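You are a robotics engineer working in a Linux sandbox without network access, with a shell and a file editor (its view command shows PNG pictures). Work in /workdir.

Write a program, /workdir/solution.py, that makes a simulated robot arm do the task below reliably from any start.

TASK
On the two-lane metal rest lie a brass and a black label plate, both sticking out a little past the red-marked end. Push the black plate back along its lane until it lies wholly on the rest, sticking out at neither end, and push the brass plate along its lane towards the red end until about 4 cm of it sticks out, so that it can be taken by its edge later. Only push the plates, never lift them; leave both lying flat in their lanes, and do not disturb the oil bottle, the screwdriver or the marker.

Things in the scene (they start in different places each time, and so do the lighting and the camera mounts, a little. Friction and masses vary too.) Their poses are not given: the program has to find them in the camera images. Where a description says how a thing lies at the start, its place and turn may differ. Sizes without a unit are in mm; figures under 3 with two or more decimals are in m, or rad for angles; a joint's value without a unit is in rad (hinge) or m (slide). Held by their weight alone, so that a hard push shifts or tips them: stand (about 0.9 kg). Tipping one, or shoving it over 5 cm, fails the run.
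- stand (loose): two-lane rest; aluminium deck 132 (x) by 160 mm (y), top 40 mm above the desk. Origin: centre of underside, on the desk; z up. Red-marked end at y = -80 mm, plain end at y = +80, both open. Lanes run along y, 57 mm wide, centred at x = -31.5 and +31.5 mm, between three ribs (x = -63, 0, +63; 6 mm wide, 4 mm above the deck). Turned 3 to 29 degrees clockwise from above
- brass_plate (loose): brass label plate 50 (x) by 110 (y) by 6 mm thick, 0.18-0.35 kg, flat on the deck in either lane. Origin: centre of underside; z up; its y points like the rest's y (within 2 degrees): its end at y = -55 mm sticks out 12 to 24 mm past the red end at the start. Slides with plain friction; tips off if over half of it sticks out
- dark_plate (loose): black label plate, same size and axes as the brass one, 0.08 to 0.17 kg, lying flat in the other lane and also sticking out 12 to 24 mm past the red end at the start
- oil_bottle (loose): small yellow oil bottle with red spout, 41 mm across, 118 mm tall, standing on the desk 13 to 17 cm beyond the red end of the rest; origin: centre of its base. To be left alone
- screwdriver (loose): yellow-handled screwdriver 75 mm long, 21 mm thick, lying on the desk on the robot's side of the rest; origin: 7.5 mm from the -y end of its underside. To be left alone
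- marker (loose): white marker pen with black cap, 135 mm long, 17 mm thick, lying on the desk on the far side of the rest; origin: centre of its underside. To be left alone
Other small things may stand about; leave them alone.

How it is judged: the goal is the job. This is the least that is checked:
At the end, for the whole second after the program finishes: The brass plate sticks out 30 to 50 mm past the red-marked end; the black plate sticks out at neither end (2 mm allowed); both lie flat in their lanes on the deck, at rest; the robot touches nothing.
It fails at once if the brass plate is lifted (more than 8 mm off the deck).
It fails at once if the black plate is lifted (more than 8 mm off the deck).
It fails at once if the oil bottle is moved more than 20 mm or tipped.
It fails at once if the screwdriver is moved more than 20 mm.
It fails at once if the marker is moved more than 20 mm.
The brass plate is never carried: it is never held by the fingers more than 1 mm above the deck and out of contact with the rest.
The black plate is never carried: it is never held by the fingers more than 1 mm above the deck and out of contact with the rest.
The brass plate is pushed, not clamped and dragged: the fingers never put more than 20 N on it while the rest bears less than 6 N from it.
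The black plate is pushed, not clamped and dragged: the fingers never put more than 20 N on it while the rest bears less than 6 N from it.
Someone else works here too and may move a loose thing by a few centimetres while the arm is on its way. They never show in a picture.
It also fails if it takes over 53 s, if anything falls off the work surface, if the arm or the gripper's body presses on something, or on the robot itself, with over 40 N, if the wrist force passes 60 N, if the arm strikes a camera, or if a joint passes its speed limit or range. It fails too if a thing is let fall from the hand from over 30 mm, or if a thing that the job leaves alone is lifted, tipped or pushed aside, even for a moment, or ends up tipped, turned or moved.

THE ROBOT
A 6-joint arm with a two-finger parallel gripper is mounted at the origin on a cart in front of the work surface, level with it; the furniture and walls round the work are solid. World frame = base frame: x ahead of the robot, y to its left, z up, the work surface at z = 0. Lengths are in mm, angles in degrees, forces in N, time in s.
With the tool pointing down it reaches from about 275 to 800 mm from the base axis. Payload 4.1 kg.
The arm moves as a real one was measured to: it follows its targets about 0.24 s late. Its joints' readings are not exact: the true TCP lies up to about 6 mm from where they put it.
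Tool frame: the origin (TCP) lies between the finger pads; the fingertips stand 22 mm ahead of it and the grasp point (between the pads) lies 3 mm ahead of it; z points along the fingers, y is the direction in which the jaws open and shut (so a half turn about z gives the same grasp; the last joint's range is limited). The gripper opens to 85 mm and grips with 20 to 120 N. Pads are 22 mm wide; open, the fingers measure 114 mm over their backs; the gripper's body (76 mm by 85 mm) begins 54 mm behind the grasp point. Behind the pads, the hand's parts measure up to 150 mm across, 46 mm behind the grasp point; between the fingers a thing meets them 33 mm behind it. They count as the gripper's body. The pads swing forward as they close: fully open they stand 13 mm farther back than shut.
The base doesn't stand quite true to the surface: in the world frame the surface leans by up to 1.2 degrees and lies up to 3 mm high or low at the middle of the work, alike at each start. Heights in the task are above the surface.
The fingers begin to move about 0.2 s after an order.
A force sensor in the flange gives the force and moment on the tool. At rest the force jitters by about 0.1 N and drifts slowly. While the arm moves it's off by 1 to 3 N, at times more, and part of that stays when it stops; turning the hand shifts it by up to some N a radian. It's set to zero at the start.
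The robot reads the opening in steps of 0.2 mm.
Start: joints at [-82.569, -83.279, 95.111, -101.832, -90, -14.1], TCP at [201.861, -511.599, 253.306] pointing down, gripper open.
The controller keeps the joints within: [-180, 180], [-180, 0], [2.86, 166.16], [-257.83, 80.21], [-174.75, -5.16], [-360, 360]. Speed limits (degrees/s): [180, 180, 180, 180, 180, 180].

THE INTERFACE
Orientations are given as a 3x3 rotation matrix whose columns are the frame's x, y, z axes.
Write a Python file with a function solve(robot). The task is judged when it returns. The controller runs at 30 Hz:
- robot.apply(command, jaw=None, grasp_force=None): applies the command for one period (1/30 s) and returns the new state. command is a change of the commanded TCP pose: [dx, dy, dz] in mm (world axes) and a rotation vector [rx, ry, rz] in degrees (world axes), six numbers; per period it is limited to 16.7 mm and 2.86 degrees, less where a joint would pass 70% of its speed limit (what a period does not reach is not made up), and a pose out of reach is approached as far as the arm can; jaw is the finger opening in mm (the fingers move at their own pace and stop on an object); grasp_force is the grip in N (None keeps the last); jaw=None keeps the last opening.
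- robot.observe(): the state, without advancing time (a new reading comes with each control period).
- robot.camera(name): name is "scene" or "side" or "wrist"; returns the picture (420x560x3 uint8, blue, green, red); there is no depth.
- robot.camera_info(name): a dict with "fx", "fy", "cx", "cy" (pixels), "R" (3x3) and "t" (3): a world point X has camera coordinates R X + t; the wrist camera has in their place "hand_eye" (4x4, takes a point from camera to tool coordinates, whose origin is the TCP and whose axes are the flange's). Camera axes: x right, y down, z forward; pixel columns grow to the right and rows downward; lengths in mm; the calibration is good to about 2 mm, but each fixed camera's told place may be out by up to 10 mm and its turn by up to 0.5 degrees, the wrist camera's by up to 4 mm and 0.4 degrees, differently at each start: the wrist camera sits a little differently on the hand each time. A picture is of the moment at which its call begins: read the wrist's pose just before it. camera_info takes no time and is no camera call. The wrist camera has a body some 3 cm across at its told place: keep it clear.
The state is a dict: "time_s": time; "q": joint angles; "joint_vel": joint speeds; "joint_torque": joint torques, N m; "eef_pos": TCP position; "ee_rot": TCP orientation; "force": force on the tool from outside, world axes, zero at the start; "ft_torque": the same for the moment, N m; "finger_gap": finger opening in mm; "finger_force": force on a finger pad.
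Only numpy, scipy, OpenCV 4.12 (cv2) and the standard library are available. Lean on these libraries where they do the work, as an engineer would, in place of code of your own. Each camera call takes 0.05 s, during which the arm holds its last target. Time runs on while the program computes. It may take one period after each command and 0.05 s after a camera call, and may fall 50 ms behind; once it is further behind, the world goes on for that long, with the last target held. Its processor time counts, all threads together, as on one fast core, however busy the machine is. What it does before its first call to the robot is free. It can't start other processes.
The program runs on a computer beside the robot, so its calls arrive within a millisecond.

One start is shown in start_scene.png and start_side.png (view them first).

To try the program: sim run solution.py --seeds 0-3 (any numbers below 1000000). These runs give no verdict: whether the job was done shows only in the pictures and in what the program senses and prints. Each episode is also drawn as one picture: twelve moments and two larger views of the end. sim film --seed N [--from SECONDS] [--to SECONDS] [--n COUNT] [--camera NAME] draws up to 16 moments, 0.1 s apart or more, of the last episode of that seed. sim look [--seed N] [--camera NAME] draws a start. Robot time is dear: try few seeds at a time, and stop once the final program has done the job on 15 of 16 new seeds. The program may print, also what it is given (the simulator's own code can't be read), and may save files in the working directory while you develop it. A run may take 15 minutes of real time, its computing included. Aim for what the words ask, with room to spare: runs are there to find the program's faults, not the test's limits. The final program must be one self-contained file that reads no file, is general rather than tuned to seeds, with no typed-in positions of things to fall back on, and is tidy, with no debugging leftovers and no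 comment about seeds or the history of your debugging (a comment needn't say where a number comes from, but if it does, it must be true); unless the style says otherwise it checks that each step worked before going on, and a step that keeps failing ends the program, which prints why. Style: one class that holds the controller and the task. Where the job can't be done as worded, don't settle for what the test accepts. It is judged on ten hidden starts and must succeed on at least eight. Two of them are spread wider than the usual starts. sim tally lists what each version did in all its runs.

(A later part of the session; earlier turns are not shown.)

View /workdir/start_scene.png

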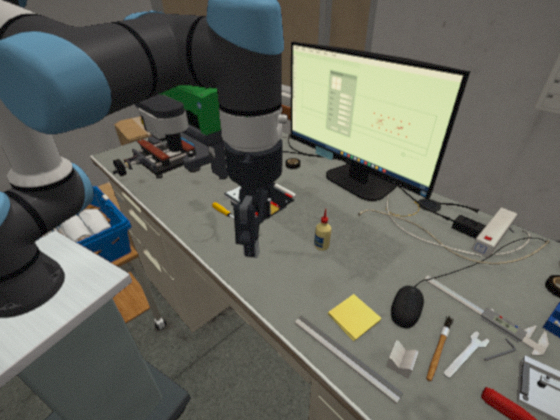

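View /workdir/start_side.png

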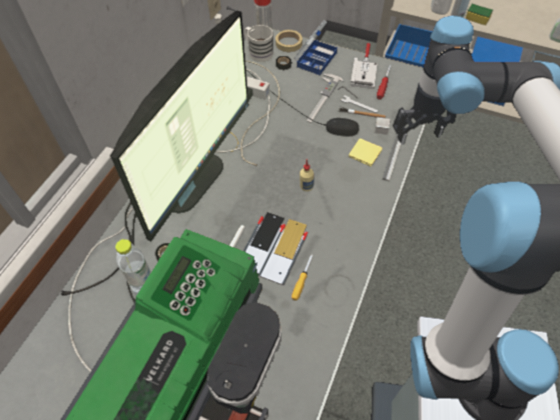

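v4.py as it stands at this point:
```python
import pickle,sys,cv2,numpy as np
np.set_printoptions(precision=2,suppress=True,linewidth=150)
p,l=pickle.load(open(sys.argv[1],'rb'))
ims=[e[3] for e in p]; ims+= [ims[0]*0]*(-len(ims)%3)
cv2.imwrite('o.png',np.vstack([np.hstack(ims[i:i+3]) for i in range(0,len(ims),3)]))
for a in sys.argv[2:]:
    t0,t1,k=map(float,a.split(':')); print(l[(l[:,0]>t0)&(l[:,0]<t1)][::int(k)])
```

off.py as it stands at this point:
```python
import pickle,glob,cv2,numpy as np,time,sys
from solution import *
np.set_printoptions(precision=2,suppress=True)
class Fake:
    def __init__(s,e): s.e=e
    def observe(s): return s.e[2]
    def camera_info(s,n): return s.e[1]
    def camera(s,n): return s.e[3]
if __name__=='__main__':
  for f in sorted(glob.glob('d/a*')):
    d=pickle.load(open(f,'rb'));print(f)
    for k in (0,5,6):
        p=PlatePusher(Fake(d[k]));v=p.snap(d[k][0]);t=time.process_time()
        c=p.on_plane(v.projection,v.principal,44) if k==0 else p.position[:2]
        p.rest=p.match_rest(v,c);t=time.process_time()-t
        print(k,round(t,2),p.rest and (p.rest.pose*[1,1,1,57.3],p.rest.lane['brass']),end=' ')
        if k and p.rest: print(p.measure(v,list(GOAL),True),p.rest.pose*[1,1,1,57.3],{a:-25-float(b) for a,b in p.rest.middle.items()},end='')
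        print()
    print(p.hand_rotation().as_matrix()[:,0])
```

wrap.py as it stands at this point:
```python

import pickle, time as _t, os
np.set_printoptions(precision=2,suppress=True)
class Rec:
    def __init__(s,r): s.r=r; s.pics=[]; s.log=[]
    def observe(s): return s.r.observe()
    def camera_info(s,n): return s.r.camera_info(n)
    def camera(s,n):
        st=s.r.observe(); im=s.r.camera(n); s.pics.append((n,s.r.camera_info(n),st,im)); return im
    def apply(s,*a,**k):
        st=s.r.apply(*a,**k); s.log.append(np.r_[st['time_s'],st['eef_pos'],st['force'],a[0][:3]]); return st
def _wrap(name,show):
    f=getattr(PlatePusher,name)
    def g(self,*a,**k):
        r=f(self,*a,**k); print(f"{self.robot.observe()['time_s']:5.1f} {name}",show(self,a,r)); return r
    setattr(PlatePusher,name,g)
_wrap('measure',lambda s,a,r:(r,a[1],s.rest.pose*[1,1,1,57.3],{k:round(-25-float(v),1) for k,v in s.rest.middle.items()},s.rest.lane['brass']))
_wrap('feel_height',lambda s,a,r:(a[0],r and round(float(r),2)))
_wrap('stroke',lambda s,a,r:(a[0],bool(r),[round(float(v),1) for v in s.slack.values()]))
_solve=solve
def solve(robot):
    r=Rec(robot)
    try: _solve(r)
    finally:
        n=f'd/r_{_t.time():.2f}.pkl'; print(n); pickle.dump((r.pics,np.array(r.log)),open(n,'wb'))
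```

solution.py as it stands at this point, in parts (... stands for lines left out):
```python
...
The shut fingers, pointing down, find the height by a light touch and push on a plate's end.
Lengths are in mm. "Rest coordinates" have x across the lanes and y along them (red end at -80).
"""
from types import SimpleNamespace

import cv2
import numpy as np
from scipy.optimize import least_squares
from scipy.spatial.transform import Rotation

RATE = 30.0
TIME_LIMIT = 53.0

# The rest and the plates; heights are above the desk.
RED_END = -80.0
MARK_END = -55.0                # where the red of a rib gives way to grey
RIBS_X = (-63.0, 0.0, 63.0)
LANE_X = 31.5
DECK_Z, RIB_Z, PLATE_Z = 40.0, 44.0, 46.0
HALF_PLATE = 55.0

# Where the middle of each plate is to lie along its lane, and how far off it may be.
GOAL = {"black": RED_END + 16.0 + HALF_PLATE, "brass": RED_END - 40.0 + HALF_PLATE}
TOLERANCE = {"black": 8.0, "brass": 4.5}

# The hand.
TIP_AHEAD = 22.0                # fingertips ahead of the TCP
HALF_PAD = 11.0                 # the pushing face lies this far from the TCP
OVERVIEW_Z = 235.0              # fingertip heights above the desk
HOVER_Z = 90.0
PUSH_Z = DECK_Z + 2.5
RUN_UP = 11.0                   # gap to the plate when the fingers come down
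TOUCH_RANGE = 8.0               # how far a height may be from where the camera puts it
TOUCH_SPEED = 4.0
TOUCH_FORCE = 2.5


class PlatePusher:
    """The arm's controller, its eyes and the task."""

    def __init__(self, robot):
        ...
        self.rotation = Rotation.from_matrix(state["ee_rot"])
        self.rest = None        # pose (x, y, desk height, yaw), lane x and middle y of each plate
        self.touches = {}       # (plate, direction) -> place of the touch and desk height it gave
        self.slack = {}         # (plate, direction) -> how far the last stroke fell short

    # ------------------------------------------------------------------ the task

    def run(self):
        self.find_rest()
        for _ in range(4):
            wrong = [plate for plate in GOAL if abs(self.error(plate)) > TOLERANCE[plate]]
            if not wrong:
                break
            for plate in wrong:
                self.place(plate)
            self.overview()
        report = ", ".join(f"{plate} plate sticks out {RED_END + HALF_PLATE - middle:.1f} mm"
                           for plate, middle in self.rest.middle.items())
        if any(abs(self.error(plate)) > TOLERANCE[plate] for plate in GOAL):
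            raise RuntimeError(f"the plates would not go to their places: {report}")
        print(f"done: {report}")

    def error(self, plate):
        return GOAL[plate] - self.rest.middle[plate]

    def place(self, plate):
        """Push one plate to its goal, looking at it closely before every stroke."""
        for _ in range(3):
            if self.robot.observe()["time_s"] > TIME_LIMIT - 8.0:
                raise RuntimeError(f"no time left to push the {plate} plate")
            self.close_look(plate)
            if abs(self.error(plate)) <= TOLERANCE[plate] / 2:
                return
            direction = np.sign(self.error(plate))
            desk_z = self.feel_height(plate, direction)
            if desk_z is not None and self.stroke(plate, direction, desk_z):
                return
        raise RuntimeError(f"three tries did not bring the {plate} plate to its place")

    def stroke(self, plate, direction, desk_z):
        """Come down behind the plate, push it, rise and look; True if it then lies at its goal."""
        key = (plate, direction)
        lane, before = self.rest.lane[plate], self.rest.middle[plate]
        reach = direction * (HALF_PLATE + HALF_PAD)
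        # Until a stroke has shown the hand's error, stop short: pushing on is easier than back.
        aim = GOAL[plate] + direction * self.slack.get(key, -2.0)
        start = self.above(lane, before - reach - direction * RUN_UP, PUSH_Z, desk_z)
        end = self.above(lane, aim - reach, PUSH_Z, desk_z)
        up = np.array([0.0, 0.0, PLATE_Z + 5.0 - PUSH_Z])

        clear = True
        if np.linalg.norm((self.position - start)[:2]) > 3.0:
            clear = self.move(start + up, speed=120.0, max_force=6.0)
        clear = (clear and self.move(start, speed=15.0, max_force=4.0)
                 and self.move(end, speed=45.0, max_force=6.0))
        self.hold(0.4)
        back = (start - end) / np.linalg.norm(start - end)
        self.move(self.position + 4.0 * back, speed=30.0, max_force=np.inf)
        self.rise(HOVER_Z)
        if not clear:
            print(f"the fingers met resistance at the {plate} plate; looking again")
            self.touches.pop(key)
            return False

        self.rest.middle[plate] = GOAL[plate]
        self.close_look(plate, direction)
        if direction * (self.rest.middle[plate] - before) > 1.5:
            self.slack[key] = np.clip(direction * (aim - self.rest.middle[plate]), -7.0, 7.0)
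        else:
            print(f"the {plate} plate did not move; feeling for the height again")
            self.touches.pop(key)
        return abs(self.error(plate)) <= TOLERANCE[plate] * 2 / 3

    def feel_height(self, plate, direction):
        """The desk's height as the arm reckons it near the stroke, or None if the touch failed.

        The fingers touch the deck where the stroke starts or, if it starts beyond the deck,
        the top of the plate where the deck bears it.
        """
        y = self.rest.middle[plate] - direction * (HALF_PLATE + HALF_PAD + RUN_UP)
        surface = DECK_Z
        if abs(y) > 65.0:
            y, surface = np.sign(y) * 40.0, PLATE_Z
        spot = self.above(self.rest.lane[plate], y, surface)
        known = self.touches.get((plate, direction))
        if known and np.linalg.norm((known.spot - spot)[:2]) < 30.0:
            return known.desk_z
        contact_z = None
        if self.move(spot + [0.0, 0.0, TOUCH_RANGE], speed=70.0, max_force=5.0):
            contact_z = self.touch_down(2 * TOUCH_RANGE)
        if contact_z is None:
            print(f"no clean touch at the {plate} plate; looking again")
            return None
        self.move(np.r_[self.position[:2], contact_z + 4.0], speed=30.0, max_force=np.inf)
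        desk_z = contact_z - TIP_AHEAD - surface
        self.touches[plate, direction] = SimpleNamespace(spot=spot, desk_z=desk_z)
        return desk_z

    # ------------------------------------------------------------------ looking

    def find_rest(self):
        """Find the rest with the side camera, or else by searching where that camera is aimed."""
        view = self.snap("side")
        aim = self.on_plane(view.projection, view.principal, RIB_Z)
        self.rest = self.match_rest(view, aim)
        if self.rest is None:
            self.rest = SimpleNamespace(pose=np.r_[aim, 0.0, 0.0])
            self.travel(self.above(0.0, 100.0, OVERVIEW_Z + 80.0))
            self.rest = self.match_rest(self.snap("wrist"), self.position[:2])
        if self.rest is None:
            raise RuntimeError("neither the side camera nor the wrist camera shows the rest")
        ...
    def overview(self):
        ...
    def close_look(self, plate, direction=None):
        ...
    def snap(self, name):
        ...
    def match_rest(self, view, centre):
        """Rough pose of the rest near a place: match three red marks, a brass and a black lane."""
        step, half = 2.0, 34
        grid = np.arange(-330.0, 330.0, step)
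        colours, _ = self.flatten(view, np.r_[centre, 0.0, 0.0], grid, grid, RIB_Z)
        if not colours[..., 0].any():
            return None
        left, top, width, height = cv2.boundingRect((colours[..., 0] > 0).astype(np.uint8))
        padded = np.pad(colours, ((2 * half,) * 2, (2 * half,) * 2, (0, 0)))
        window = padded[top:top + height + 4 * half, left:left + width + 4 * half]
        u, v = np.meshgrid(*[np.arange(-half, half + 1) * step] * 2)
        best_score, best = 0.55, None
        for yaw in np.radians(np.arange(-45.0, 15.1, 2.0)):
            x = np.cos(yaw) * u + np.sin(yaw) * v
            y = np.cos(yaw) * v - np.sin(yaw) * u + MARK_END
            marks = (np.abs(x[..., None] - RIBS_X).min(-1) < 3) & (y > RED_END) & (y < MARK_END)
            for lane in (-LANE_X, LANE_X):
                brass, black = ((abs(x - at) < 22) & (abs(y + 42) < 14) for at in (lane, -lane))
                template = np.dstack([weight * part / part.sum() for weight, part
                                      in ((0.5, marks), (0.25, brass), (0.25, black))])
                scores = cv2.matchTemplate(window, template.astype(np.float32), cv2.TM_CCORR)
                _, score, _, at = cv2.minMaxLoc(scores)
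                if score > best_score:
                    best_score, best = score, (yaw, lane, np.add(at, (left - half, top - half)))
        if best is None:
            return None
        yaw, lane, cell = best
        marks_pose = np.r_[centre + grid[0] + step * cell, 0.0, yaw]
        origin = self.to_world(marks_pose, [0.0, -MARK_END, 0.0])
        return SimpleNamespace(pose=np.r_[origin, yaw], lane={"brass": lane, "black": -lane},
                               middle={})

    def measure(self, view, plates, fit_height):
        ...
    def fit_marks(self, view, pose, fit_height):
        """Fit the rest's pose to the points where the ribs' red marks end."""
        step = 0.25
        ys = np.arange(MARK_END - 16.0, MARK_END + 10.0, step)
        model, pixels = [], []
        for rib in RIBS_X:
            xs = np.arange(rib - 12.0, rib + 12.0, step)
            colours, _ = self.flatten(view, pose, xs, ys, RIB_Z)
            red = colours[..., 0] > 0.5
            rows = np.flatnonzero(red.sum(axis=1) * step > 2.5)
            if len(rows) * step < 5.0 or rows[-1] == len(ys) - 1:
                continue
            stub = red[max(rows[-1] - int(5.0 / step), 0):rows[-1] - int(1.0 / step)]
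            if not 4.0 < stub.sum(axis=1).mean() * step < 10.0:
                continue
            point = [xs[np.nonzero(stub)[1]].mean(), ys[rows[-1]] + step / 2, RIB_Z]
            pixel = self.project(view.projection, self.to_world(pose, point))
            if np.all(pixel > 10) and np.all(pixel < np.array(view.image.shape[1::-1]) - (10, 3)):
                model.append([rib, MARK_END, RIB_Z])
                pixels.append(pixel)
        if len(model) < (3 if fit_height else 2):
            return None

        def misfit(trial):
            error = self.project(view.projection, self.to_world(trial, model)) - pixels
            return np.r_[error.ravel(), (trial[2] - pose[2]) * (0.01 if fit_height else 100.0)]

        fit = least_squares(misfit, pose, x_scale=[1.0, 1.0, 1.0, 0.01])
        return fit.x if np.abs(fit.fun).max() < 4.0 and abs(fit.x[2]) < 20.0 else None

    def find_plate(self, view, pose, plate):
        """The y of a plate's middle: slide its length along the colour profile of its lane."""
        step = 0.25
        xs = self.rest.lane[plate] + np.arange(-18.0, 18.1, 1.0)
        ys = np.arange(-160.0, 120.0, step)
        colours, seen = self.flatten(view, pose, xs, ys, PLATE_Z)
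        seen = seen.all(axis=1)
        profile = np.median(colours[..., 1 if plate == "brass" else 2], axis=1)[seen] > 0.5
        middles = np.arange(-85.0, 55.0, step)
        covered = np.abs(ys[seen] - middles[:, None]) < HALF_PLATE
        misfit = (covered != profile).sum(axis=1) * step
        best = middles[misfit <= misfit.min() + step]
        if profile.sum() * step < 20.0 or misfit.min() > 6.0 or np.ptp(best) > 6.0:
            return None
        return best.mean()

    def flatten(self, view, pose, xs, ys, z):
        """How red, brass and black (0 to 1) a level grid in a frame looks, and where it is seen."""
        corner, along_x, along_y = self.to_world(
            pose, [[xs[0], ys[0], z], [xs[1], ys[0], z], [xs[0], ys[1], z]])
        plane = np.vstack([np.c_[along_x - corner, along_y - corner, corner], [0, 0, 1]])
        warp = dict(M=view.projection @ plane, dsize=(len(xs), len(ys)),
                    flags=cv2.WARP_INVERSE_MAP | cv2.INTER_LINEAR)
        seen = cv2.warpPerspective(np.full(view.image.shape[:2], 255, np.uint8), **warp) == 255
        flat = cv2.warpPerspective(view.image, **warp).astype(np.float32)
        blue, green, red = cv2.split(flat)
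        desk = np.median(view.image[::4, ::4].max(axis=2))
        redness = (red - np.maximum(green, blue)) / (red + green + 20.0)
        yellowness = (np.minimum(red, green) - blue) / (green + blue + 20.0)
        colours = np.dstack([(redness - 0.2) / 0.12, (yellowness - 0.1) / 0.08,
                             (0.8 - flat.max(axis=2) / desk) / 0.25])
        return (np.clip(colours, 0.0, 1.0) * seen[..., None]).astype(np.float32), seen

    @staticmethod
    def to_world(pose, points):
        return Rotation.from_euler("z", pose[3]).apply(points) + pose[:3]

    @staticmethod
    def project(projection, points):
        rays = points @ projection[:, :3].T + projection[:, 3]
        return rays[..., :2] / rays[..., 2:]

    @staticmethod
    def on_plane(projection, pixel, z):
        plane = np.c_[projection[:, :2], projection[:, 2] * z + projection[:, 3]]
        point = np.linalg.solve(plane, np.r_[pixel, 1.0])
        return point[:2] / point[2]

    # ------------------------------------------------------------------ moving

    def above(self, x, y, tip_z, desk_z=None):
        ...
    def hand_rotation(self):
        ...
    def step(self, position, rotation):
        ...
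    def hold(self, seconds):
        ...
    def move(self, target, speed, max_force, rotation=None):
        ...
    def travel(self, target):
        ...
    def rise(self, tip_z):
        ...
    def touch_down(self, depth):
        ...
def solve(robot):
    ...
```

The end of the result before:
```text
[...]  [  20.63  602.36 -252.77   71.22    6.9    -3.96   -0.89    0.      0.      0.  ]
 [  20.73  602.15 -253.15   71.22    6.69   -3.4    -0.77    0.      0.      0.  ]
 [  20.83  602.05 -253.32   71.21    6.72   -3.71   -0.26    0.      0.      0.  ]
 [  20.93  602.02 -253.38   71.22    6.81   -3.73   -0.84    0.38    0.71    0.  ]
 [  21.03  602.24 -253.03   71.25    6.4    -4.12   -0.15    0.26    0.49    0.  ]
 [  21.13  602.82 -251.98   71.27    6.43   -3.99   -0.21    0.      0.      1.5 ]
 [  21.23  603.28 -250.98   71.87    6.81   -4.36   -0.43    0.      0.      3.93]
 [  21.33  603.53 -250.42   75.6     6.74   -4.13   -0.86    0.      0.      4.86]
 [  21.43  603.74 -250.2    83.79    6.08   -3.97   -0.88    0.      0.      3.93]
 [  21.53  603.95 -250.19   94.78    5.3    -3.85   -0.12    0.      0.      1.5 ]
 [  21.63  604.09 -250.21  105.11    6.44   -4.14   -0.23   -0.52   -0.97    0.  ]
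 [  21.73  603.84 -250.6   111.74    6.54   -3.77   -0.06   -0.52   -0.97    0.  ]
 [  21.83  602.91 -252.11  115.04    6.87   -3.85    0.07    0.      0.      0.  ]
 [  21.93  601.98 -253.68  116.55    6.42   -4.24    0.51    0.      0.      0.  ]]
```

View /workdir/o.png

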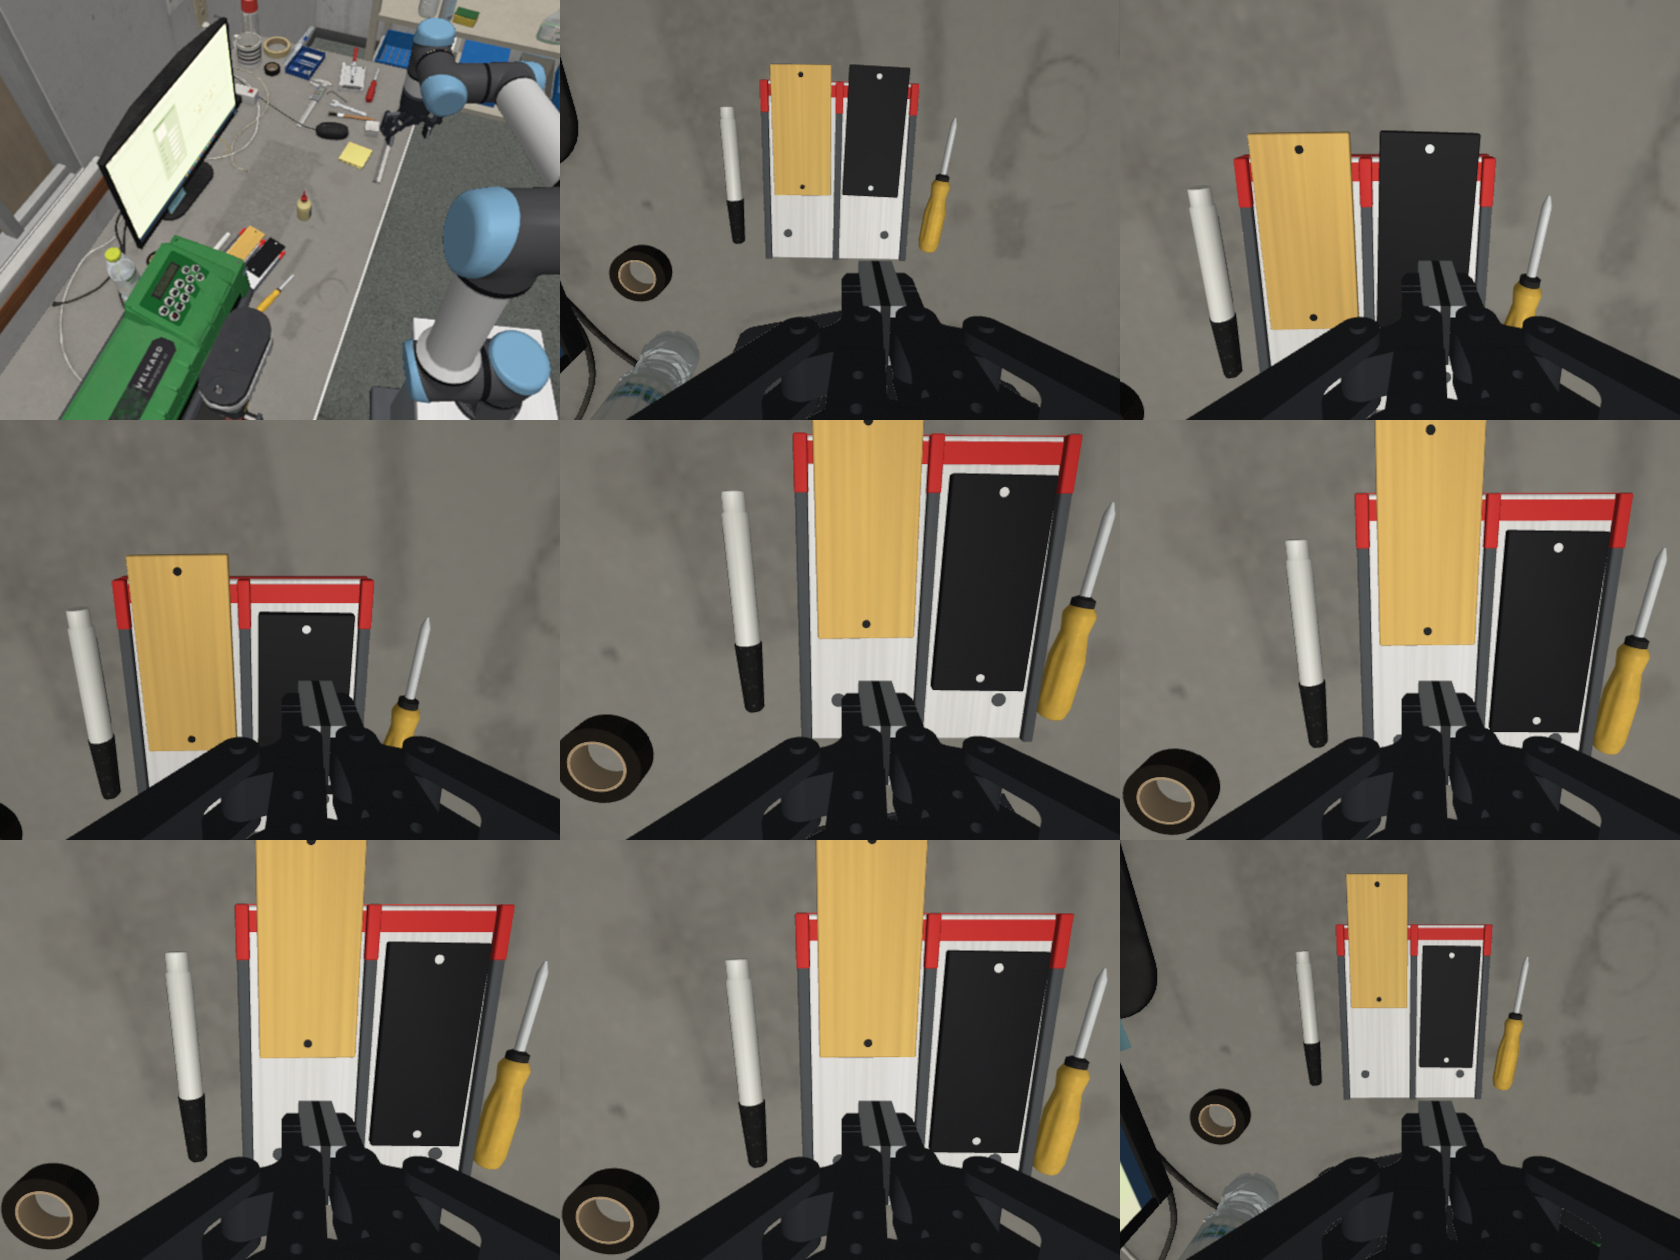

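```bash
cd /workdir; cat > ed.py <<'E'
s=open('solution.py').read()
a=s.index('    def run(self):'); b=s.index('    # ------------------------------------------------------------------ looking')
s=s[:a]+'''    def run(self):
        self.find_rest()
        for _ in range(2):
            misplaced = self.misplaced()
            for plate in misplaced:
                self.place(plate)
            if misplaced:
                self.overview()
        report = ", ".join(f"the {plate} plate sticks out {RED_END + HALF_PLATE - middle:+.1f} mm"
                           for plate, middle in self.rest.middle.items())
        if self.misplaced():
            raise RuntimeError(f"the plates would not stay in their places: {report}")
        print(f"done: {report}")

    def error(self, plate):
        return GOAL[plate] - self.rest.middle[plate]

    def misplaced(self):
        return [plate for plate in GOAL if abs(self.error(plate)) > TOLERANCE[plate]]

    def need_time(self, seconds):
        if self.robot.observe()["time_s"] + seconds > TIME_LIMIT:
            raise RuntimeError("no time is left for another push")

    def place(self, plate):
        """Push one plate to its goal, measuring it from close by before and after every stroke."""
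        self.close_look(plate)
        for _ in range(4):
            direction = np.sign(self.error(plate)) or 1.0
            desk_z = self.feel_height(plate, direction)
            if desk_z is None:
                self.close_look(plate)
                continue
            self.stroke(plate, direction, desk_z)
            # Pushing on is quick and pushing back is not, so less shortfall is accepted.
            if -0.8 <= direction * self.error(plate) / TOLERANCE[plate] <= 0.5:
                return
        if plate in self.misplaced():
            raise RuntimeError(f"four tries did not bring the {plate} plate to its place")

    def stroke(self, plate, direction, desk_z):
        """Come down behind the plate, push it to its goal, rise and see how far it went."""
        self.need_time(6.0)
        key = (plate, direction)
        lane, before = self.rest.lane[plate], self.rest.middle[plate]
        reach = direction * (HALF_PLATE + HALF_PAD)
        aim = GOAL[plate] + direction * self.slack.get(key, 0.0)
        start = self.above(lane, before - reach - direction * RUN_UP, PUSH_Z, desk_z)
        end = self.above(lane, aim - reach, PUSH_Z, desk_z)
        over_start = start + [0.0, 0.0, PLATE_Z + 6.0 - PUSH_Z]

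        clear = True
        if np.linalg.norm((self.position - start)[:2]) > 3.0:
            clear = self.move(over_start, speed=120.0, max_force=6.0)
        clear = (clear and self.move(start, speed=15.0, max_force=4.0)
                 and self.move(end, speed=45.0, max_force=6.0))
        self.hold(0.4)
        if clear:
            back = (start - end) / np.linalg.norm(start - end)
            self.move(end + 4.0 * back, speed=30.0, max_force=np.inf)
            self.rest.middle[plate] = GOAL[plate]
        self.close_look(plate, direction)

        if clear and direction * (self.rest.middle[plate] - before) > 1.5:
            self.slack[key] = np.clip(direction * (aim - self.rest.middle[plate]), -7.0, 7.0)
        else:
            print(f"the push on the {plate} plate {'missed' if clear else 'met resistance'}")
            del self.touches[key]

    def feel_height(self, plate, direction):
        """The desk's height as the arm reckons it near the stroke, or None if the touch failed.

        The fingers touch the deck where the stroke starts or, if it starts beyond the deck,
        the top of the plate where the deck bears it.
        """
        y = self.rest.middle[plate] - direction * (HALF_PLATE + HALF_PAD + RUN_UP)
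        surface = DECK_Z
        if abs(y) > 65.0:
            y, surface = np.sign(y) * 40.0, PLATE_Z
        spot = self.above(self.rest.lane[plate], y, surface)
        known = self.touches.get((plate, direction))
        if known and np.linalg.norm((known.spot - spot)[:2]) < 35.0:
            return known.desk_z

        self.need_time(10.0)
        contact_z = None
        if self.move(spot + [0.0, 0.0, TOUCH_RANGE], speed=70.0, max_force=5.0):
            contact_z = self.touch_down(2 * TOUCH_RANGE)
        if contact_z is None:
            print(f"no clean touch at the {plate} plate")
            return None
        self.move(np.r_[self.position[:2], contact_z + 4.0], speed=30.0, max_force=np.inf)
        desk_z = contact_z - TIP_AHEAD - surface
        self.touches[plate, direction] = SimpleNamespace(spot=spot, desk_z=desk_z)
        if surface == PLATE_Z:
            self.close_look(plate, direction)   # the hand will hide the plate during this stroke
        return desk_z

'''+s[b:]
s=s.replace('"brass": 4.5}','"brass": 5.0}')
open('solution.py','w').write(s)
E
python3 ed.py; sed -i "s/(a\[0\],bool(r),/(a[0],/" wrap.py; cat solution.py wrap.py > dev.py; sim run dev.py --seeds 5-10 | grep -v drawn
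```

```text
seed 5: ran (7.45 s, 1.42 s of it while the program computed)
  peaks (forces smoothed over 0.04 s; joint_speed as a share of its limit): {'wrist_N': 0.63, 'joint_speed': 0.38}
  printed:
      3.3 measure (False, ['black', 'brass'], array([ 417.68, -221.25,    0.  ,  -21.  ]), {}, -31.5)
      4.6 measure (False, ['black', 'brass'], array([ 417.39, -221.9 ,    0.  ,  -21.  ]), {}, -31.5)
      5.8 measure (False, ['black', 'brass'], array([ 417.1 , -222.56,    0.  ,  -21.  ]), {}, -31.5)
    giving up: the wrist camera could not make out the rest and both plates
    d/r_1799224372.84.pkl
seed 6: ran (27.62 s, 1.43 s of it while the program computed)
  peaks (forces smoothed over 0.04 s; joint_speed as a share of its limit): {'wrist_N': 9.62, 'joint_speed': 0.39}
  printed:
      3.4 measure (True, ['black', 'brass'], array([ 434.01, -285.77,    5.9 ,  -19.  ]), {'black': 23.5, 'brass': 17.2}, -31.5)
      4.9 measure (True, ['black'], array([ 433.46, -285.81,    5.9 ,  -18.93]), {'black': 24.0, 'brass': 17.2}, -31.5)
      9.9 measure (True, ['black'], array([ 433.5 , -285.79,    5.9 ,  -18.98]), {'black': 24.0, 'brass': 17.2}, -31.5)
      9.9 feel_height ('black', 4.44)
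     16.1 measure (True, ['black'], array([ 433.57, -285.78,    5.9 ,  -19.03]), {'black': -15.5, 'brass': 17.2}, -31.5)
     16.1 stroke ('black', [0.5])
     17.4 measure (True, ['brass'], array([ 433.02, -286.2 ,    5.9 ,  -19.15]), {'black': -15.5, 'brass': 17.0}, -31.5)
     21.5 feel_height ('brass', 4.86)
     24.6 measure (True, ['brass'], array([ 433.07, -286.21,    5.9 ,  -19.16]), {'black': -15.5, 'brass': 39.2}, -31.5)
     24.6 stroke ('brass', [0.5, 0.8])
     26.3 measure (True, ['black', 'brass'], array([ 434.02, -285.76,    5.91,  -19.12]), {'black': -16.9, 'brass': 39.4}, -31.5)
    done: the black plate sticks out -16.9 mm, the brass plate sticks out +39.4 mm
    d/r_1799224386.09.pkl
seed 7: ran (27.08 s, 1.22 s of it while the program computed)
  peaks (forces smoothed over 0.04 s; joint_speed as a share of its limit): {'wrist_N': 11.28, 'joint_speed': 0.35}
  printed:
      3.9 measure (True, ['black', 'brass'], array([ 559.39, -206.37,    5.97,  -22.78]), {'black': 14.2, 'brass': 19.4}, 31.5)
      5.3 measure (True, ['black'], array([ 558.83, -207.2 ,    5.97,  -22.78]), {'black': 15.0, 'brass': 19.4}, 31.5)
     10.1 measure (True, ['black'], array([ 558.67, -207.02,    5.97,  -22.66]), {'black': 15.0, 'brass': 19.4}, 31.5)
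     10.1 feel_height ('black', 5.77)
     15.8 measure (True, ['black'], array([ 558.73, -207.03,    5.97,  -22.65]), {'black': -15.5, 'brass': 19.4}, 31.5)
     15.8 stroke ('black', [0.5])
     17.1 measure (True, ['brass'], array([ 559.2 , -207.07,    5.96,  -22.82]), {'black': -15.5, 'brass': 19.0}, 31.5)
     20.9 feel_height ('brass', 6.76)
     24.0 measure (True, ['brass'], array([ 559.09, -207.16,    5.96,  -22.76]), {'black': -15.5, 'brass': 39.0}, 31.5)
     24.0 stroke ('brass', [0.5, 1.0])
     25.8 measure (True, ['black', 'brass'], array([ 559.53, -206.46,    5.67,  -22.89]), {'black': -16.6, 'brass': 39.2}, 31.5)
    done: the black plate sticks out -16.6 mm, the brass plate sticks out +39.2 mm
    d/r_1799224387.19.pkl
seed 8: ran (26.68 s, 0.98 s of it while the program computed)
  peaks (forces smoothed over 0.04 s; joint_speed as a share of its limit): {'wrist_N': 6.99, 'joint_speed': 0.31}
  printed:
      3.5 measure (True, ['black', 'brass'], array([ 535.21, -210.74,    6.12,   -8.67]), {'black': 19.4, 'brass': 20.4}, -31.5)
      4.9 measure (True, ['black'], array([ 535.72, -210.76,    6.12,   -8.72]), {'black': 19.8, 'brass': 20.4}, -31.5)
      9.6 measure (True, ['black'], array([ 535.67, -210.7 ,    6.12,   -8.67]), {'black': 19.8, 'brass': 20.4}, -31.5)
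      9.6 feel_height ('black', 5.96)
     15.6 measure (True, ['black'], array([ 535.73, -210.66,    6.12,   -8.73]), {'black': -16.2, 'brass': 20.4}, -31.5)
     15.6 stroke ('black', [-0.2])
     16.9 measure (True, ['brass'], array([ 534.7 , -211.22,    6.12,   -8.72]), {'black': -16.2, 'brass': 20.2}, -31.5)
     20.6 feel_height ('brass', 6.27)
     23.6 measure (True, ['brass'], array([ 534.71, -211.44,    6.12,   -8.71]), {'black': -16.2, 'brass': 38.5}, -31.5)
     23.6 stroke ('brass', [-0.2, 1.5])
     25.4 measure (True, ['black', 'brass'], array([ 535.07, -210.65,    6.12,   -8.78]), {'black': -17.5, 'brass': 38.5}, -31.5)
    done: the black plate sticks out -17.5 mm, the brass plate sticks out +38.5 mm
    d/r_1799224385.25.pkl
seed 9: ran (27.1 s, 0.9 s of it while the program computed)
  peaks (forces smoothed over 0.04 s; joint_speed as a share of its limit): {'wrist_N': 6.93, 'joint_speed': 0.3}
  printed:
      3.5 measure (True, ['black', 'brass'], array([ 567.77, -283.51,    5.99,   -8.78]), {'black': 19.9, 'brass': 13.9}, -31.5)
      4.9 measure (True, ['black'], array([ 568.04, -282.9 ,    5.99,   -8.74]), {'black': 20.0, 'brass': 13.9}, -31.5)
      9.7 measure (True, ['black'], array([ 568.06, -282.68,    5.99,   -8.7 ]), {'black': 20.2, 'brass': 13.9}, -31.5)
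      9.7 feel_height ('black', 5.63)
     15.7 measure (True, ['black'], array([ 568.09, -282.71,    5.99,   -8.64]), {'black': -15.0, 'brass': 13.9}, -31.5)
     15.7 stroke ('black', [1.0])
     17.0 measure (True, ['brass'], array([ 567.43, -283.35,    5.99,   -8.87]), {'black': -15.0, 'brass': 13.8}, -31.5)
     20.9 feel_height ('brass', 5.92)
     24.1 measure (True, ['brass'], array([ 567.3 , -283.22,    5.99,   -8.64]), {'black': -15.0, 'brass': 40.0}, -31.5)
     24.1 stroke ('brass', [1.0, -0.0])
     25.8 measure (True, ['black', 'brass'], array([ 567.74, -283.44,    6.  ,   -8.67]), {'black': -16.0, 'brass': 40.1}, -31.5)
    done: the black plate sticks out -16.0 mm, the brass plate sticks out +40.1 mm
    d/r_1799224396.45.pkl
seed 10: ran (29.3 s, 0.88 s of it while the program computed)
  peaks (forces smoothed over 0.04 s; joint_speed as a share of its limit): {'wrist_N': 5.53, 'joint_speed': 0.38}
  printed:
      3.3 measure (True, ['black', 'brass'], array([ 514.44, -243.11,    2.79,  -24.98]), {'black': 23.1, 'brass': 13.1}, 31.5)
      4.8 measure (True, ['black'], array([ 513.44, -243.07,    2.79,  -24.86]), {'black': 23.5, 'brass': 13.1}, 31.5)
      8.9 measure (True, ['black'], array([ 513.17, -242.91,    2.79,  -24.63]), {'black': 23.5, 'brass': 13.1}, 31.5)
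      8.9 feel_height ('black', 5.1)
     15.0 measure (True, ['black'], array([ 513.21, -242.89,    2.79,  -24.63]), {'black': -17.2, 'brass': 13.1}, 31.5)
     15.0 stroke ('black', [-1.2])
     16.3 measure (True, ['brass'], array([ 513.98, -242.69,    2.79,  -24.97]), {'black': -17.2, 'brass': 13.0}, 31.5)
     19.2 feel_height ('brass', 6.28)
     22.5 measure (True, ['brass'], array([ 514.06, -242.99,    2.79,  -24.96]), {'black': -17.2, 'brass': 37.0}, 31.5)
     22.5 stroke ('brass', [-1.2, 3.0])
     22.5 feel_height ('brass', 6.28)
     26.3 measure (True, ['brass'], array([ 513.99, -242.95,    2.79,  -24.96]), {'black': -17.2, 'brass': 40.0}, 31.5)
     26.3 stroke ('brass', [-1.2, 3.0])
     28.0 measure (True, ['black', 'brass'], array([ 514.54, -243.1 ,    2.51,  -25.  ]), {'black': -18.4, 'brass': 40.4}, 31.5)
    done: the black plate sticks out -18.4 mm, the brass plate sticks out +40.4 mm
    d/r_1799224408.40.pkl
6 run
```

```bash
cd /workdir; python3 v4.py d/r_1799224372.84.pkl; python3 - <<'E'
import pickle,numpy as np
np.set_printoptions(precision=2,suppress=True,linewidth=150)
for f in ['d/r_1799224387.19.pkl','d/r_1799224386.09.pkl']:
    p,l=pickle.load(open(f,'rb')); i=np.argmax(l[:,6]); print(l[i-6:i+4])
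from off import *
p,l=pickle.load(open('d/r_1799224372.84.pkl','rb'))
q=PlatePusher(Fake(p[1]));v=q.snap('wrist');q.rest=q.match_rest(v,q.position[:2]);pose=q.fit_marks(v,q.rest.pose,True);print(pose)
if pose is not None: print([q.find_plate(v,pose,k) for k in GOAL])
c,_=q.flatten(v,q.rest.pose,np.arange(-90,90,.4),np.arange(-120,90,.4),44)
cv2.imwrite('w.png',(c[...,::-1]*255).astype(np.uint8))
E
```

View /workdir/o.png

View /workdir/w.png

```text
[[  20.59  600.83 -190.66   69.23    0.19   -2.31    0.11    0.      0.     -0.13]
 [  20.62  600.83 -190.67   69.1     0.29   -2.64    0.23    0.      0.     -0.13]
 [  20.66  600.82 -190.68   68.98    0.18   -2.42    0.2     0.      0.     -0.13]
 [  20.69  600.82 -190.7    68.86    0.13   -2.16    1.01    0.      0.     -0.13]
 [  20.73  600.84 -190.7    68.76   -1.32   -1.19    5.72    0.      0.     -0.13]
 [  20.76  600.87 -190.72   68.71   -3.07   -0.48    9.67   -0.19   -1.82    3.86]
 [  20.79  600.88 -190.77   68.73   -3.6     0.16   12.01    0.      0.      0.29]
 [  20.82  600.81 -190.84   68.79   -2.04   -0.22   11.76    0.      0.      0.71]
 [  20.86  600.76 -190.86   68.89    0.82   -1.51    6.24    0.      0.      0.71]
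 [  20.89  600.67 -190.88   69.05    0.63   -2.35    0.62    0.      0.      0.29]]
[[  21.16  414.76 -242.8    67.34    2.44   -2.48    0.29    0.      0.     -0.13]
 [  21.19  414.75 -242.8    67.2     2.64   -2.58    0.3     0.      0.     -0.13]
 [  21.23  414.76 -242.81   67.09    2.74   -2.4     0.23    0.      0.     -0.13]
 [  21.26  414.75 -242.8    66.94    2.57   -2.1     1.05    0.      0.     -0.13]
 [  21.29  414.77 -242.82   66.86    1.07   -0.87    5.58    0.      0.     -0.13]
 [  21.32  414.8  -242.83   66.82   -0.46    0.33    9.36    0.02   -0.01    2.96]
 [  21.36  414.82 -242.84   66.82   -0.97    0.77   11.09    0.      0.      0.29]
 [  21.39  414.77 -242.8    66.89    1.1    -0.96    4.06    0.      0.      0.71]
 [  21.43  414.76 -242.8    67.07    2.62   -2.4     0.13    0.      0.      0.71]
 [  21.46  414.75 -242.8    67.39    2.67   -2.24    0.57    0.      0.      0.29]]
[ 417.94 -222.26    2.53   -0.38]
[None, np.float64(-45.5)]
```

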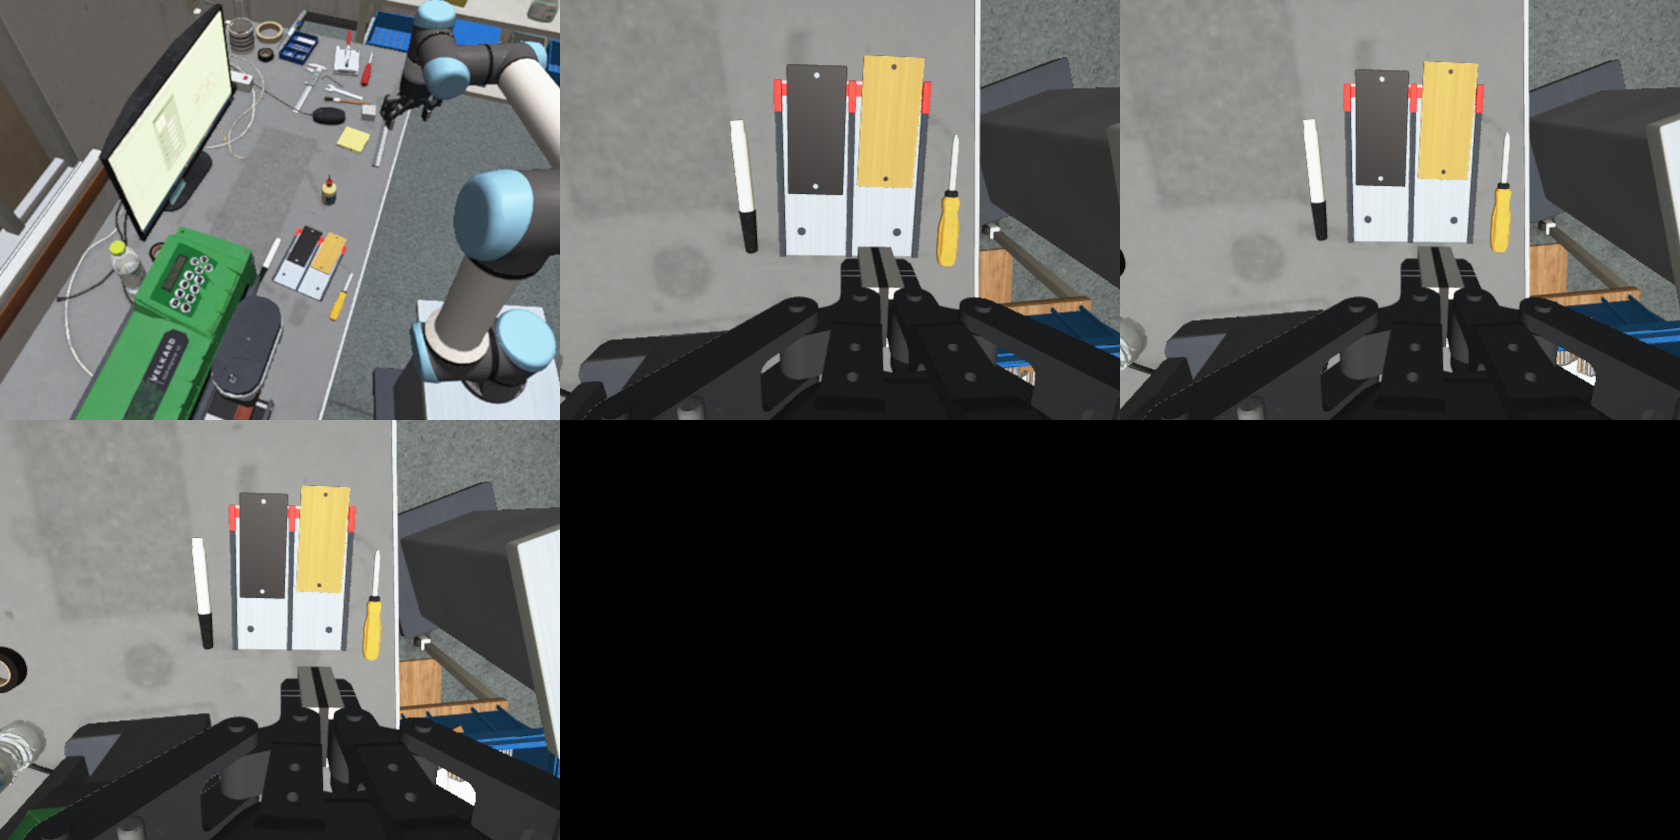

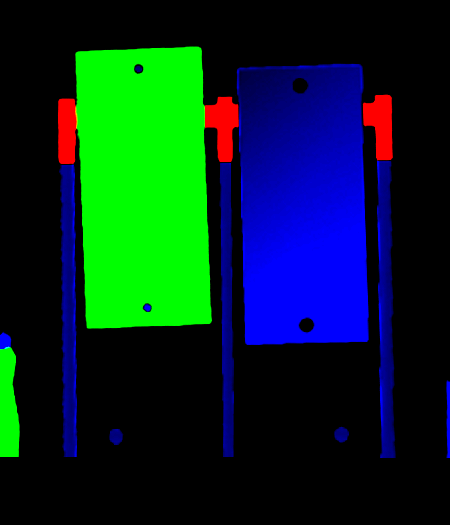

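```bash
cd /workdir; cat > ed.py <<'E'
s=open('solution.py').read()
a=s.index('    def find_plate('); b=s.index('    @staticmethod\n    def to_world')
s=s[:a]+'''    def find_plate(self, view, pose, plate):
        """The y of a plate's middle, from whichever of its two ends and two holes are in view.

        It goes by contrast, not brightness, since glare can make the black plate look grey.
        """
        step = 0.25
        xs = np.arange(-18.0, 18.1, step)
        ys = np.arange(-160.0, 120.0, step)
        flat, seen = self.flatten(view, pose, self.rest.lane[plate] + xs, ys, PLATE_Z)
        seen = minimum_filter1d(seen.all(axis=1), int(5.0 / step))
        darkness = -np.log(flat.max(axis=2) + 20.0)
        if plate == "black":
            likeness, hole_likeness = darkness, -darkness
        else:
            likeness, hole_likeness = 4.0 * self.tints(flat)[1], darkness
        edges = 3.0 / step * gaussian_filter1d(np.median(likeness, axis=1), 1.2 / step, order=1)
        hole_likeness = hole_likeness - np.median(hole_likeness, axis=1, keepdims=True)
        holes = gaussian_filter(hole_likeness, 1.5 / step)[:, np.abs(xs) < 6.0].max(axis=1)

        middles = np.arange(-85.0, 55.0, step)
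        score = sum(np.interp(middles + side * HOLE_Y, ys, holes * seen)
                    - side * np.interp(middles + side * HALF_PLATE, ys, edges * seen)
                    for side in (-1, 1))
        best = middles[score.argmax()]
        rival = score[np.abs(middles - best) > 6.0].max()
        return best if score.max() > max(0.5, 1.15 * rival) else None

    def flatten(self, view, pose, xs, ys, z):
        """The picture resampled on a level grid in a frame, and where that grid is in view."""
        corner, along_x, along_y = self.to_world(
            pose, [[xs[0], ys[0], z], [xs[1], ys[0], z], [xs[0], ys[1], z]])
        plane = np.vstack([np.c_[along_x - corner, along_y - corner, corner], [0, 0, 1]])
        warp = dict(M=view.projection @ plane, dsize=(len(xs), len(ys)),
                    flags=cv2.WARP_INVERSE_MAP | cv2.INTER_LINEAR)
        seen = cv2.warpPerspective(np.full(view.image.shape[:2], 255, np.uint8), **warp) == 255
        flat = cv2.warpPerspective(view.image, borderMode=cv2.BORDER_REPLICATE, **warp)
        return flat.astype(np.float32), seen

    @staticmethod
    def tints(image):
        """How red and how yellow each pixel is, whatever its brightness; 0 for grey."""
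        blue, green, red = cv2.split(image)
        return ((red - np.maximum(green, blue)) / (red + green + 20.0),
                (np.minimum(red, green) - blue) / (green + blue + 20.0))

'''+s[b:]
s=s.replace('''        colours, _ = self.flatten(view, np.r_[centre, 0.0, 0.0], grid, grid, RIB_Z)
''','''        flat, seen = self.flatten(view, np.r_[centre, 0.0, 0.0], grid, grid, RIB_Z)
        redness, yellowness = self.tints(flat)
        lightness = flat.max(axis=2) / np.percentile(view.image.max(axis=2), 60)
        colours = np.dstack([(redness - 0.2) / 0.12, (yellowness - 0.1) / 0.08,
                             (0.8 - lightness) / 0.25])
        colours = (np.clip(colours, 0.0, 1.0) * seen[..., None]).astype(np.float32)
''')
s=s.replace('''            colours, _ = self.flatten(view, pose, xs, ys, RIB_Z)
            red = colours[..., 0] > 0.5
''','''            flat, seen = self.flatten(view, pose, xs, ys, RIB_Z)
            red = seen & (self.tints(flat)[0] > 0.26)
''')
s=s.replace("HALF_PLATE = 55.0\n","HALF_PLATE = 55.0\nHOLE_Y = 47.0                   # a plate's two holes lie this far from its middle\n")
s=s.replace("from scipy.optimize","from scipy.ndimage import gaussian_filter, gaussian_filter1d, minimum_filter1d\nfrom scipy.optimize")
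s=s.replace("TOUCH_FORCE = 2.5","TOUCH_FORCE = 2.0")
open('solution.py','w').write(s)
E
python3 ed.py
cat > off2.py <<'E'
import pickle,glob,cv2,numpy as np,sys,solution
src=open('solution.py').read().replace("        return best if score.max()","        LOG.append((round(float(score.max()),1),round(float(rival),1)))\n        return best if score.max()").replace("        if best is None:\n","        LOG.append(round(best_score,2))\n        if best is None:\n")
LOG=[];exec(src)
from off import Fake
np.set_printoptions(precision=1,suppress=True)
mod=eval(sys.argv[1]) if len(sys.argv)>1 else (lambda im:im)
for f in sorted(glob.glob('d/r_*')):
    pics,l=pickle.load(open(f,'rb'));pics=[(a,b,c,mod(d)) for a,b,c,d in pics]
    p=PlatePusher(Fake(pics[0]));v=p.snap('side');LOG.clear()
    r=p.match_rest(v,p.on_plane(v.projection,v.principal,44));out=[f'side {LOG}'];k=0
    for e in pics[1:]:
        p.robot=Fake(e);v=p.snap('wrist');LOG.clear()
        if e[2]['eef_pos'][2]>200:
            p.rest=p.match_rest(v,e[2]['eef_pos'][:2]);pl=list(GOAL);ok=p.rest is not None and p.measure(v,pl,True)
        elif p.rest is not None:
            loc=Rotation.from_euler('z',-p.rest.pose[3]).apply(e[2]['eef_pos']-p.rest.pose[:3])
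            pl=[k for k in GOAL if p.rest.lane[k]*loc[0]>0];ok=p.measure(v,pl,False)
        out.append(f"{[round(-25-float(p.rest.middle[k]),1) for k in pl] if ok else 'FAIL'}{LOG}".replace(' ',''))
    print(f[-10:-4],*out)
E
python3 off2.py; echo glare; python3 off2.py 'lambda im:np.clip(im*1.0+45,0,255).astype(np.uint8)' | cut -c1-200; echo dim warm;  python3 off2.py 'lambda im:np.clip(im*[.45,.52,.6],0,255).astype(np.uint8)'| cut -c1-200
```

```text
278.97 side [0.96] [19.5,24.2][0.97,(2.9,0.7),(2.5,0.5)] [19.8][(1.6,0.0)] [-15.0][(1.6,0.0)] [24.0][(1.4,0.5)] [35.8][(1.9,0.5)] [35.5][(1.4,0.5)] [39.8][(1.4,0.5)] [-16.0,40.0][0.97,(3.1,0.1),(2.4,0.5)]
279.20 side [0.97] [13.8,13.5][0.96,(4.0,0.9),(3.2,0.5)] [14.2][(1.9,0.1)] [-15.5][(2.5,0.0)] [13.0][(1.8,0.6)] [35.2][(2.6,0.8)] [35.5][(1.7,0.8)] [39.8][(1.8,0.8)] [-16.5,40.0][0.96,(4.5,0.1),(3.1,0.7)]
372.84 side [0.98] [13.0,20.5][0.95,(2.6,0.5),(2.9,0.5)] [13.0,20.5][0.95,(2.5,0.5),(2.8,0.5)] [13.0,20.5][0.95,(2.4,0.5),(2.7,0.5)]
385.25 side [0.93] [19.2,20.2][0.96,(3.0,0.8),(2.8,0.5)] [19.8][(1.3,0.0)] [19.8][(1.3,0.0)] [-16.2][(2.1,0.0)] [20.0][(1.6,0.5)] [38.5][(1.6,0.5)] [-17.5,38.5][0.97,(3.5,0.0),(2.7,0.4)]
386.09 side [0.96] [23.2,17.2][0.97,(3.1,0.8),(3.0,0.6)] [23.8][(1.5,0.1)] [24.0][(1.5,0.0)] [-15.5][(2.1,0.1)] [16.8][(1.7,0.6)] [39.2][(1.7,0.6)] [-16.8,39.2][0.97,(3.5,0.1),(3.0,0.6)]
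387.19 side [0.98] [14.2,19.0][0.97,(2.9,0.8),(2.9,0.5)] [14.8][(1.4,0.0)] [15.0][(1.4,0.0)] [-15.2][(2.1,0.1)] [18.8][(1.7,0.7)] [39.0][(1.7,0.7)] [-16.5,39.0][0.97,(3.5,0.1),(2.9,0.5)]
396.45 side [0.93] [19.5,13.5][0.97,(2.4,0.6),(2.5,0.4)] [20.0][(1.2,0.1)] [20.0][(1.2,0.1)] [-15.0][(1.5,0.1)] [13.8][(1.3,0.4)] [40.0][(1.3,0.5)] [-16.0,40.0][0.95,(2.7,0.0),(2.6,0.4)]
408.40 side [0.83] [23.0,13.0][0.98,(3.8,1.0),(3.2,0.5)] [23.2][(1.8,0.0)] [23.2][(1.8,0.0)] [-17.2][(2.5,0.0)] [13.0][(2.0,0.6)] [36.5][(2.5,0.9)] [40.0][(2.0,0.9)] [-18.2,40.2][0.97,(4.5,0.0),(3.2,0.7)]
glare
278.97 side [0.85] [19.0,23.8][0.95,(2.1,0.5),(1.9,0.4)] [19.8][(1.1,0.0)] [-15.0][(1.2,0.0)] [23.8][(1.1,0.4)] [35.5][(1.5,0.4)] [35.2][(1.1,0.4)] [39.5][(1.1,0.4)] [-16.2,39.5][0.93,(2.3,0.0),(1.8,0
279.20 side [0.9] [13.2,13.0][0.95,(2.8,0.6),(2.3,0.3)] [14.0][(1.3,0.0)] [-15.8][(1.7,0.0)] [12.8][(1.3,0.4)] [35.0][(1.9,0.6)] [35.0][(1.3,0.6)] [39.5][(1.3,0.5)] [-17.0,39.5][0.95,(3.1,0.0),(2.3,0.
372.84 side [0.88] [12.8,20.0][0.7,(1.8,0.3),(2.1,0.3)] FAIL[0.65] FAIL[0.59]
385.25 side [0.79] [19.0,20.0][0.85,(2.1,0.6),(2.1,0.4)] [19.8][(0.9,0.0)] [19.5][(0.9,0.0)] [-16.5][(1.4,0.0)] [20.0][(1.2,0.4)] [38.0][(1.2,0.4)] [-18.0,38.2][0.82,(2.4,0.0),(2.0,0.3)]
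386.09 side [0.89] [23.0,17.0][0.9,(2.2,0.6),(2.2,0.4)] [23.8][(1.0,0.0)] [23.8][(1.0,0.0)] [-15.8][(1.5,0.0)] [16.5][(1.2,0.5)] [38.8][(1.2,0.5)] [-17.2,39.0][0.88,(2.5,0.0),(2.2,0.4)]
387.19 side [0.91] [14.0,18.8][0.88,(2.1,0.5),(2.2,0.4)] [14.8][(1.0,0.0)] [14.8][(1.0,0.0)] [-15.5][(1.5,0.0)] [18.5][(1.3,0.5)] [38.8][(1.3,0.5)] [-17.0,38.8][0.87,(2.6,0.0),(2.3,0.4)]
396.45 side [0.82] [19.2,13.2][0.86,(1.8,0.4),(1.9,0.3)] [19.8][(0.9,0.1)] [19.8][(0.9,0.1)] [-15.2][(1.1,0.0)] [13.5][(1.0,0.3)] [39.8][(1.0,0.3)] [-16.2,39.8][0.8,(2.0,0.0),(2.0,0.3)]
408.40 side [0.57] [22.8,12.8][0.97,(2.7,0.7),(2.4,0.3)] [23.2][(1.2,0.0)] [23.2][(1.2,0.0)] [-17.5][(1.7,0.0)] [12.5][(1.4,0.4)] [36.2][(1.8,0.6)] [40.0][(1.4,0.6)] [-18.8,39.8][0.96,(3.1,0.0),(2.4,0
dim warm
278.97 side [0.98] [19.5,24.2][0.98,(2.5,0.6),(2.2,0.5)] [20.0][(1.4,0.0)] [-14.8][(1.5,0.0)] [24.0][(1.3,0.5)] [35.8][(1.7,0.5)] [35.8][(1.3,0.5)] [40.0][(1.2,0.5)] [-15.8,40.0][0.98,(2.7,0.1),(2.1,0
279.20 side [0.99] [13.8,13.5][0.97,(3.6,0.9),(2.9,0.5)] [14.2][(1.7,0.1)] [-15.5][(2.2,0.0)] [13.0][(1.6,0.5)] [35.5][(2.3,0.7)] [35.2][(1.6,0.7)] [39.8][(1.6,0.7)] [-16.5,40.0][0.97,(4.0,0.1),(2.9,0
372.84 side [1.0] [13.0,20.5][0.96,(2.2,0.5),(2.6,0.5)] [13.2,20.8][0.95,(2.2,0.5),(2.5,0.4)] [13.2,20.5][0.95,(2.1,0.5),(2.5,0.4)]
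385.25 side [0.96] [19.2,20.2][0.96,(2.6,0.7),(2.5,0.4)] [19.8][(1.1,0.0)] [19.8][(1.1,0.0)] [-16.2][(1.8,0.1)] [20.2][(1.4,0.5)] [38.5][(1.4,0.5)] [-17.2,38.8][0.97,(3.0,0.1),(2.4,0.4)]
386.09 side [0.99] [23.5,17.5][0.98,(2.8,0.7),(2.7,0.5)] [24.0][(1.3,0.0)] [24.0][(1.3,0.0)] [-15.5][(1.9,0.1)] [17.0][(1.5,0.6)] [39.2][(1.5,0.6)] [-16.5,39.5][0.97,(3.1,0.1),(2.7,0.5)]
387.19 side [1.0] [14.5,19.2][0.98,(2.6,0.7),(2.6,0.5)] [15.0][(1.2,0.0)] [15.0][(1.2,0.0)] [-15.5][(1.8,0.1)] [19.0][(1.5,0.6)] [39.0][(1.6,0.6)] [-16.5,39.2][0.97,(3.1,0.1),(2.7,0.5)]
396.45 side [0.97] [19.5,13.8][0.98,(2.1,0.5),(2.3,0.4)] [20.0][(1.1,0.1)] [20.0][(1.1,0.1)] [-15.0][(1.4,0.1)] [14.0][(1.2,0.4)] [40.2][(1.2,0.4)] [-15.8,40.2][0.96,(2.5,0.1),(2.4,0.4)]
408.40 side [0.87] [23.0,13.2][0.98,(3.3,0.9),(2.9,0.5)] [23.2][(1.6,0.0)] [23.5][(1.6,0.0)] [-17.2][(2.2,0.0)] [13.0][(1.8,0.6)] [36.5][(2.3,0.8)] [40.2][(1.8,0.8)] [-18.2,40.5][0.98,(3.9,0.0),(2.9,0
```

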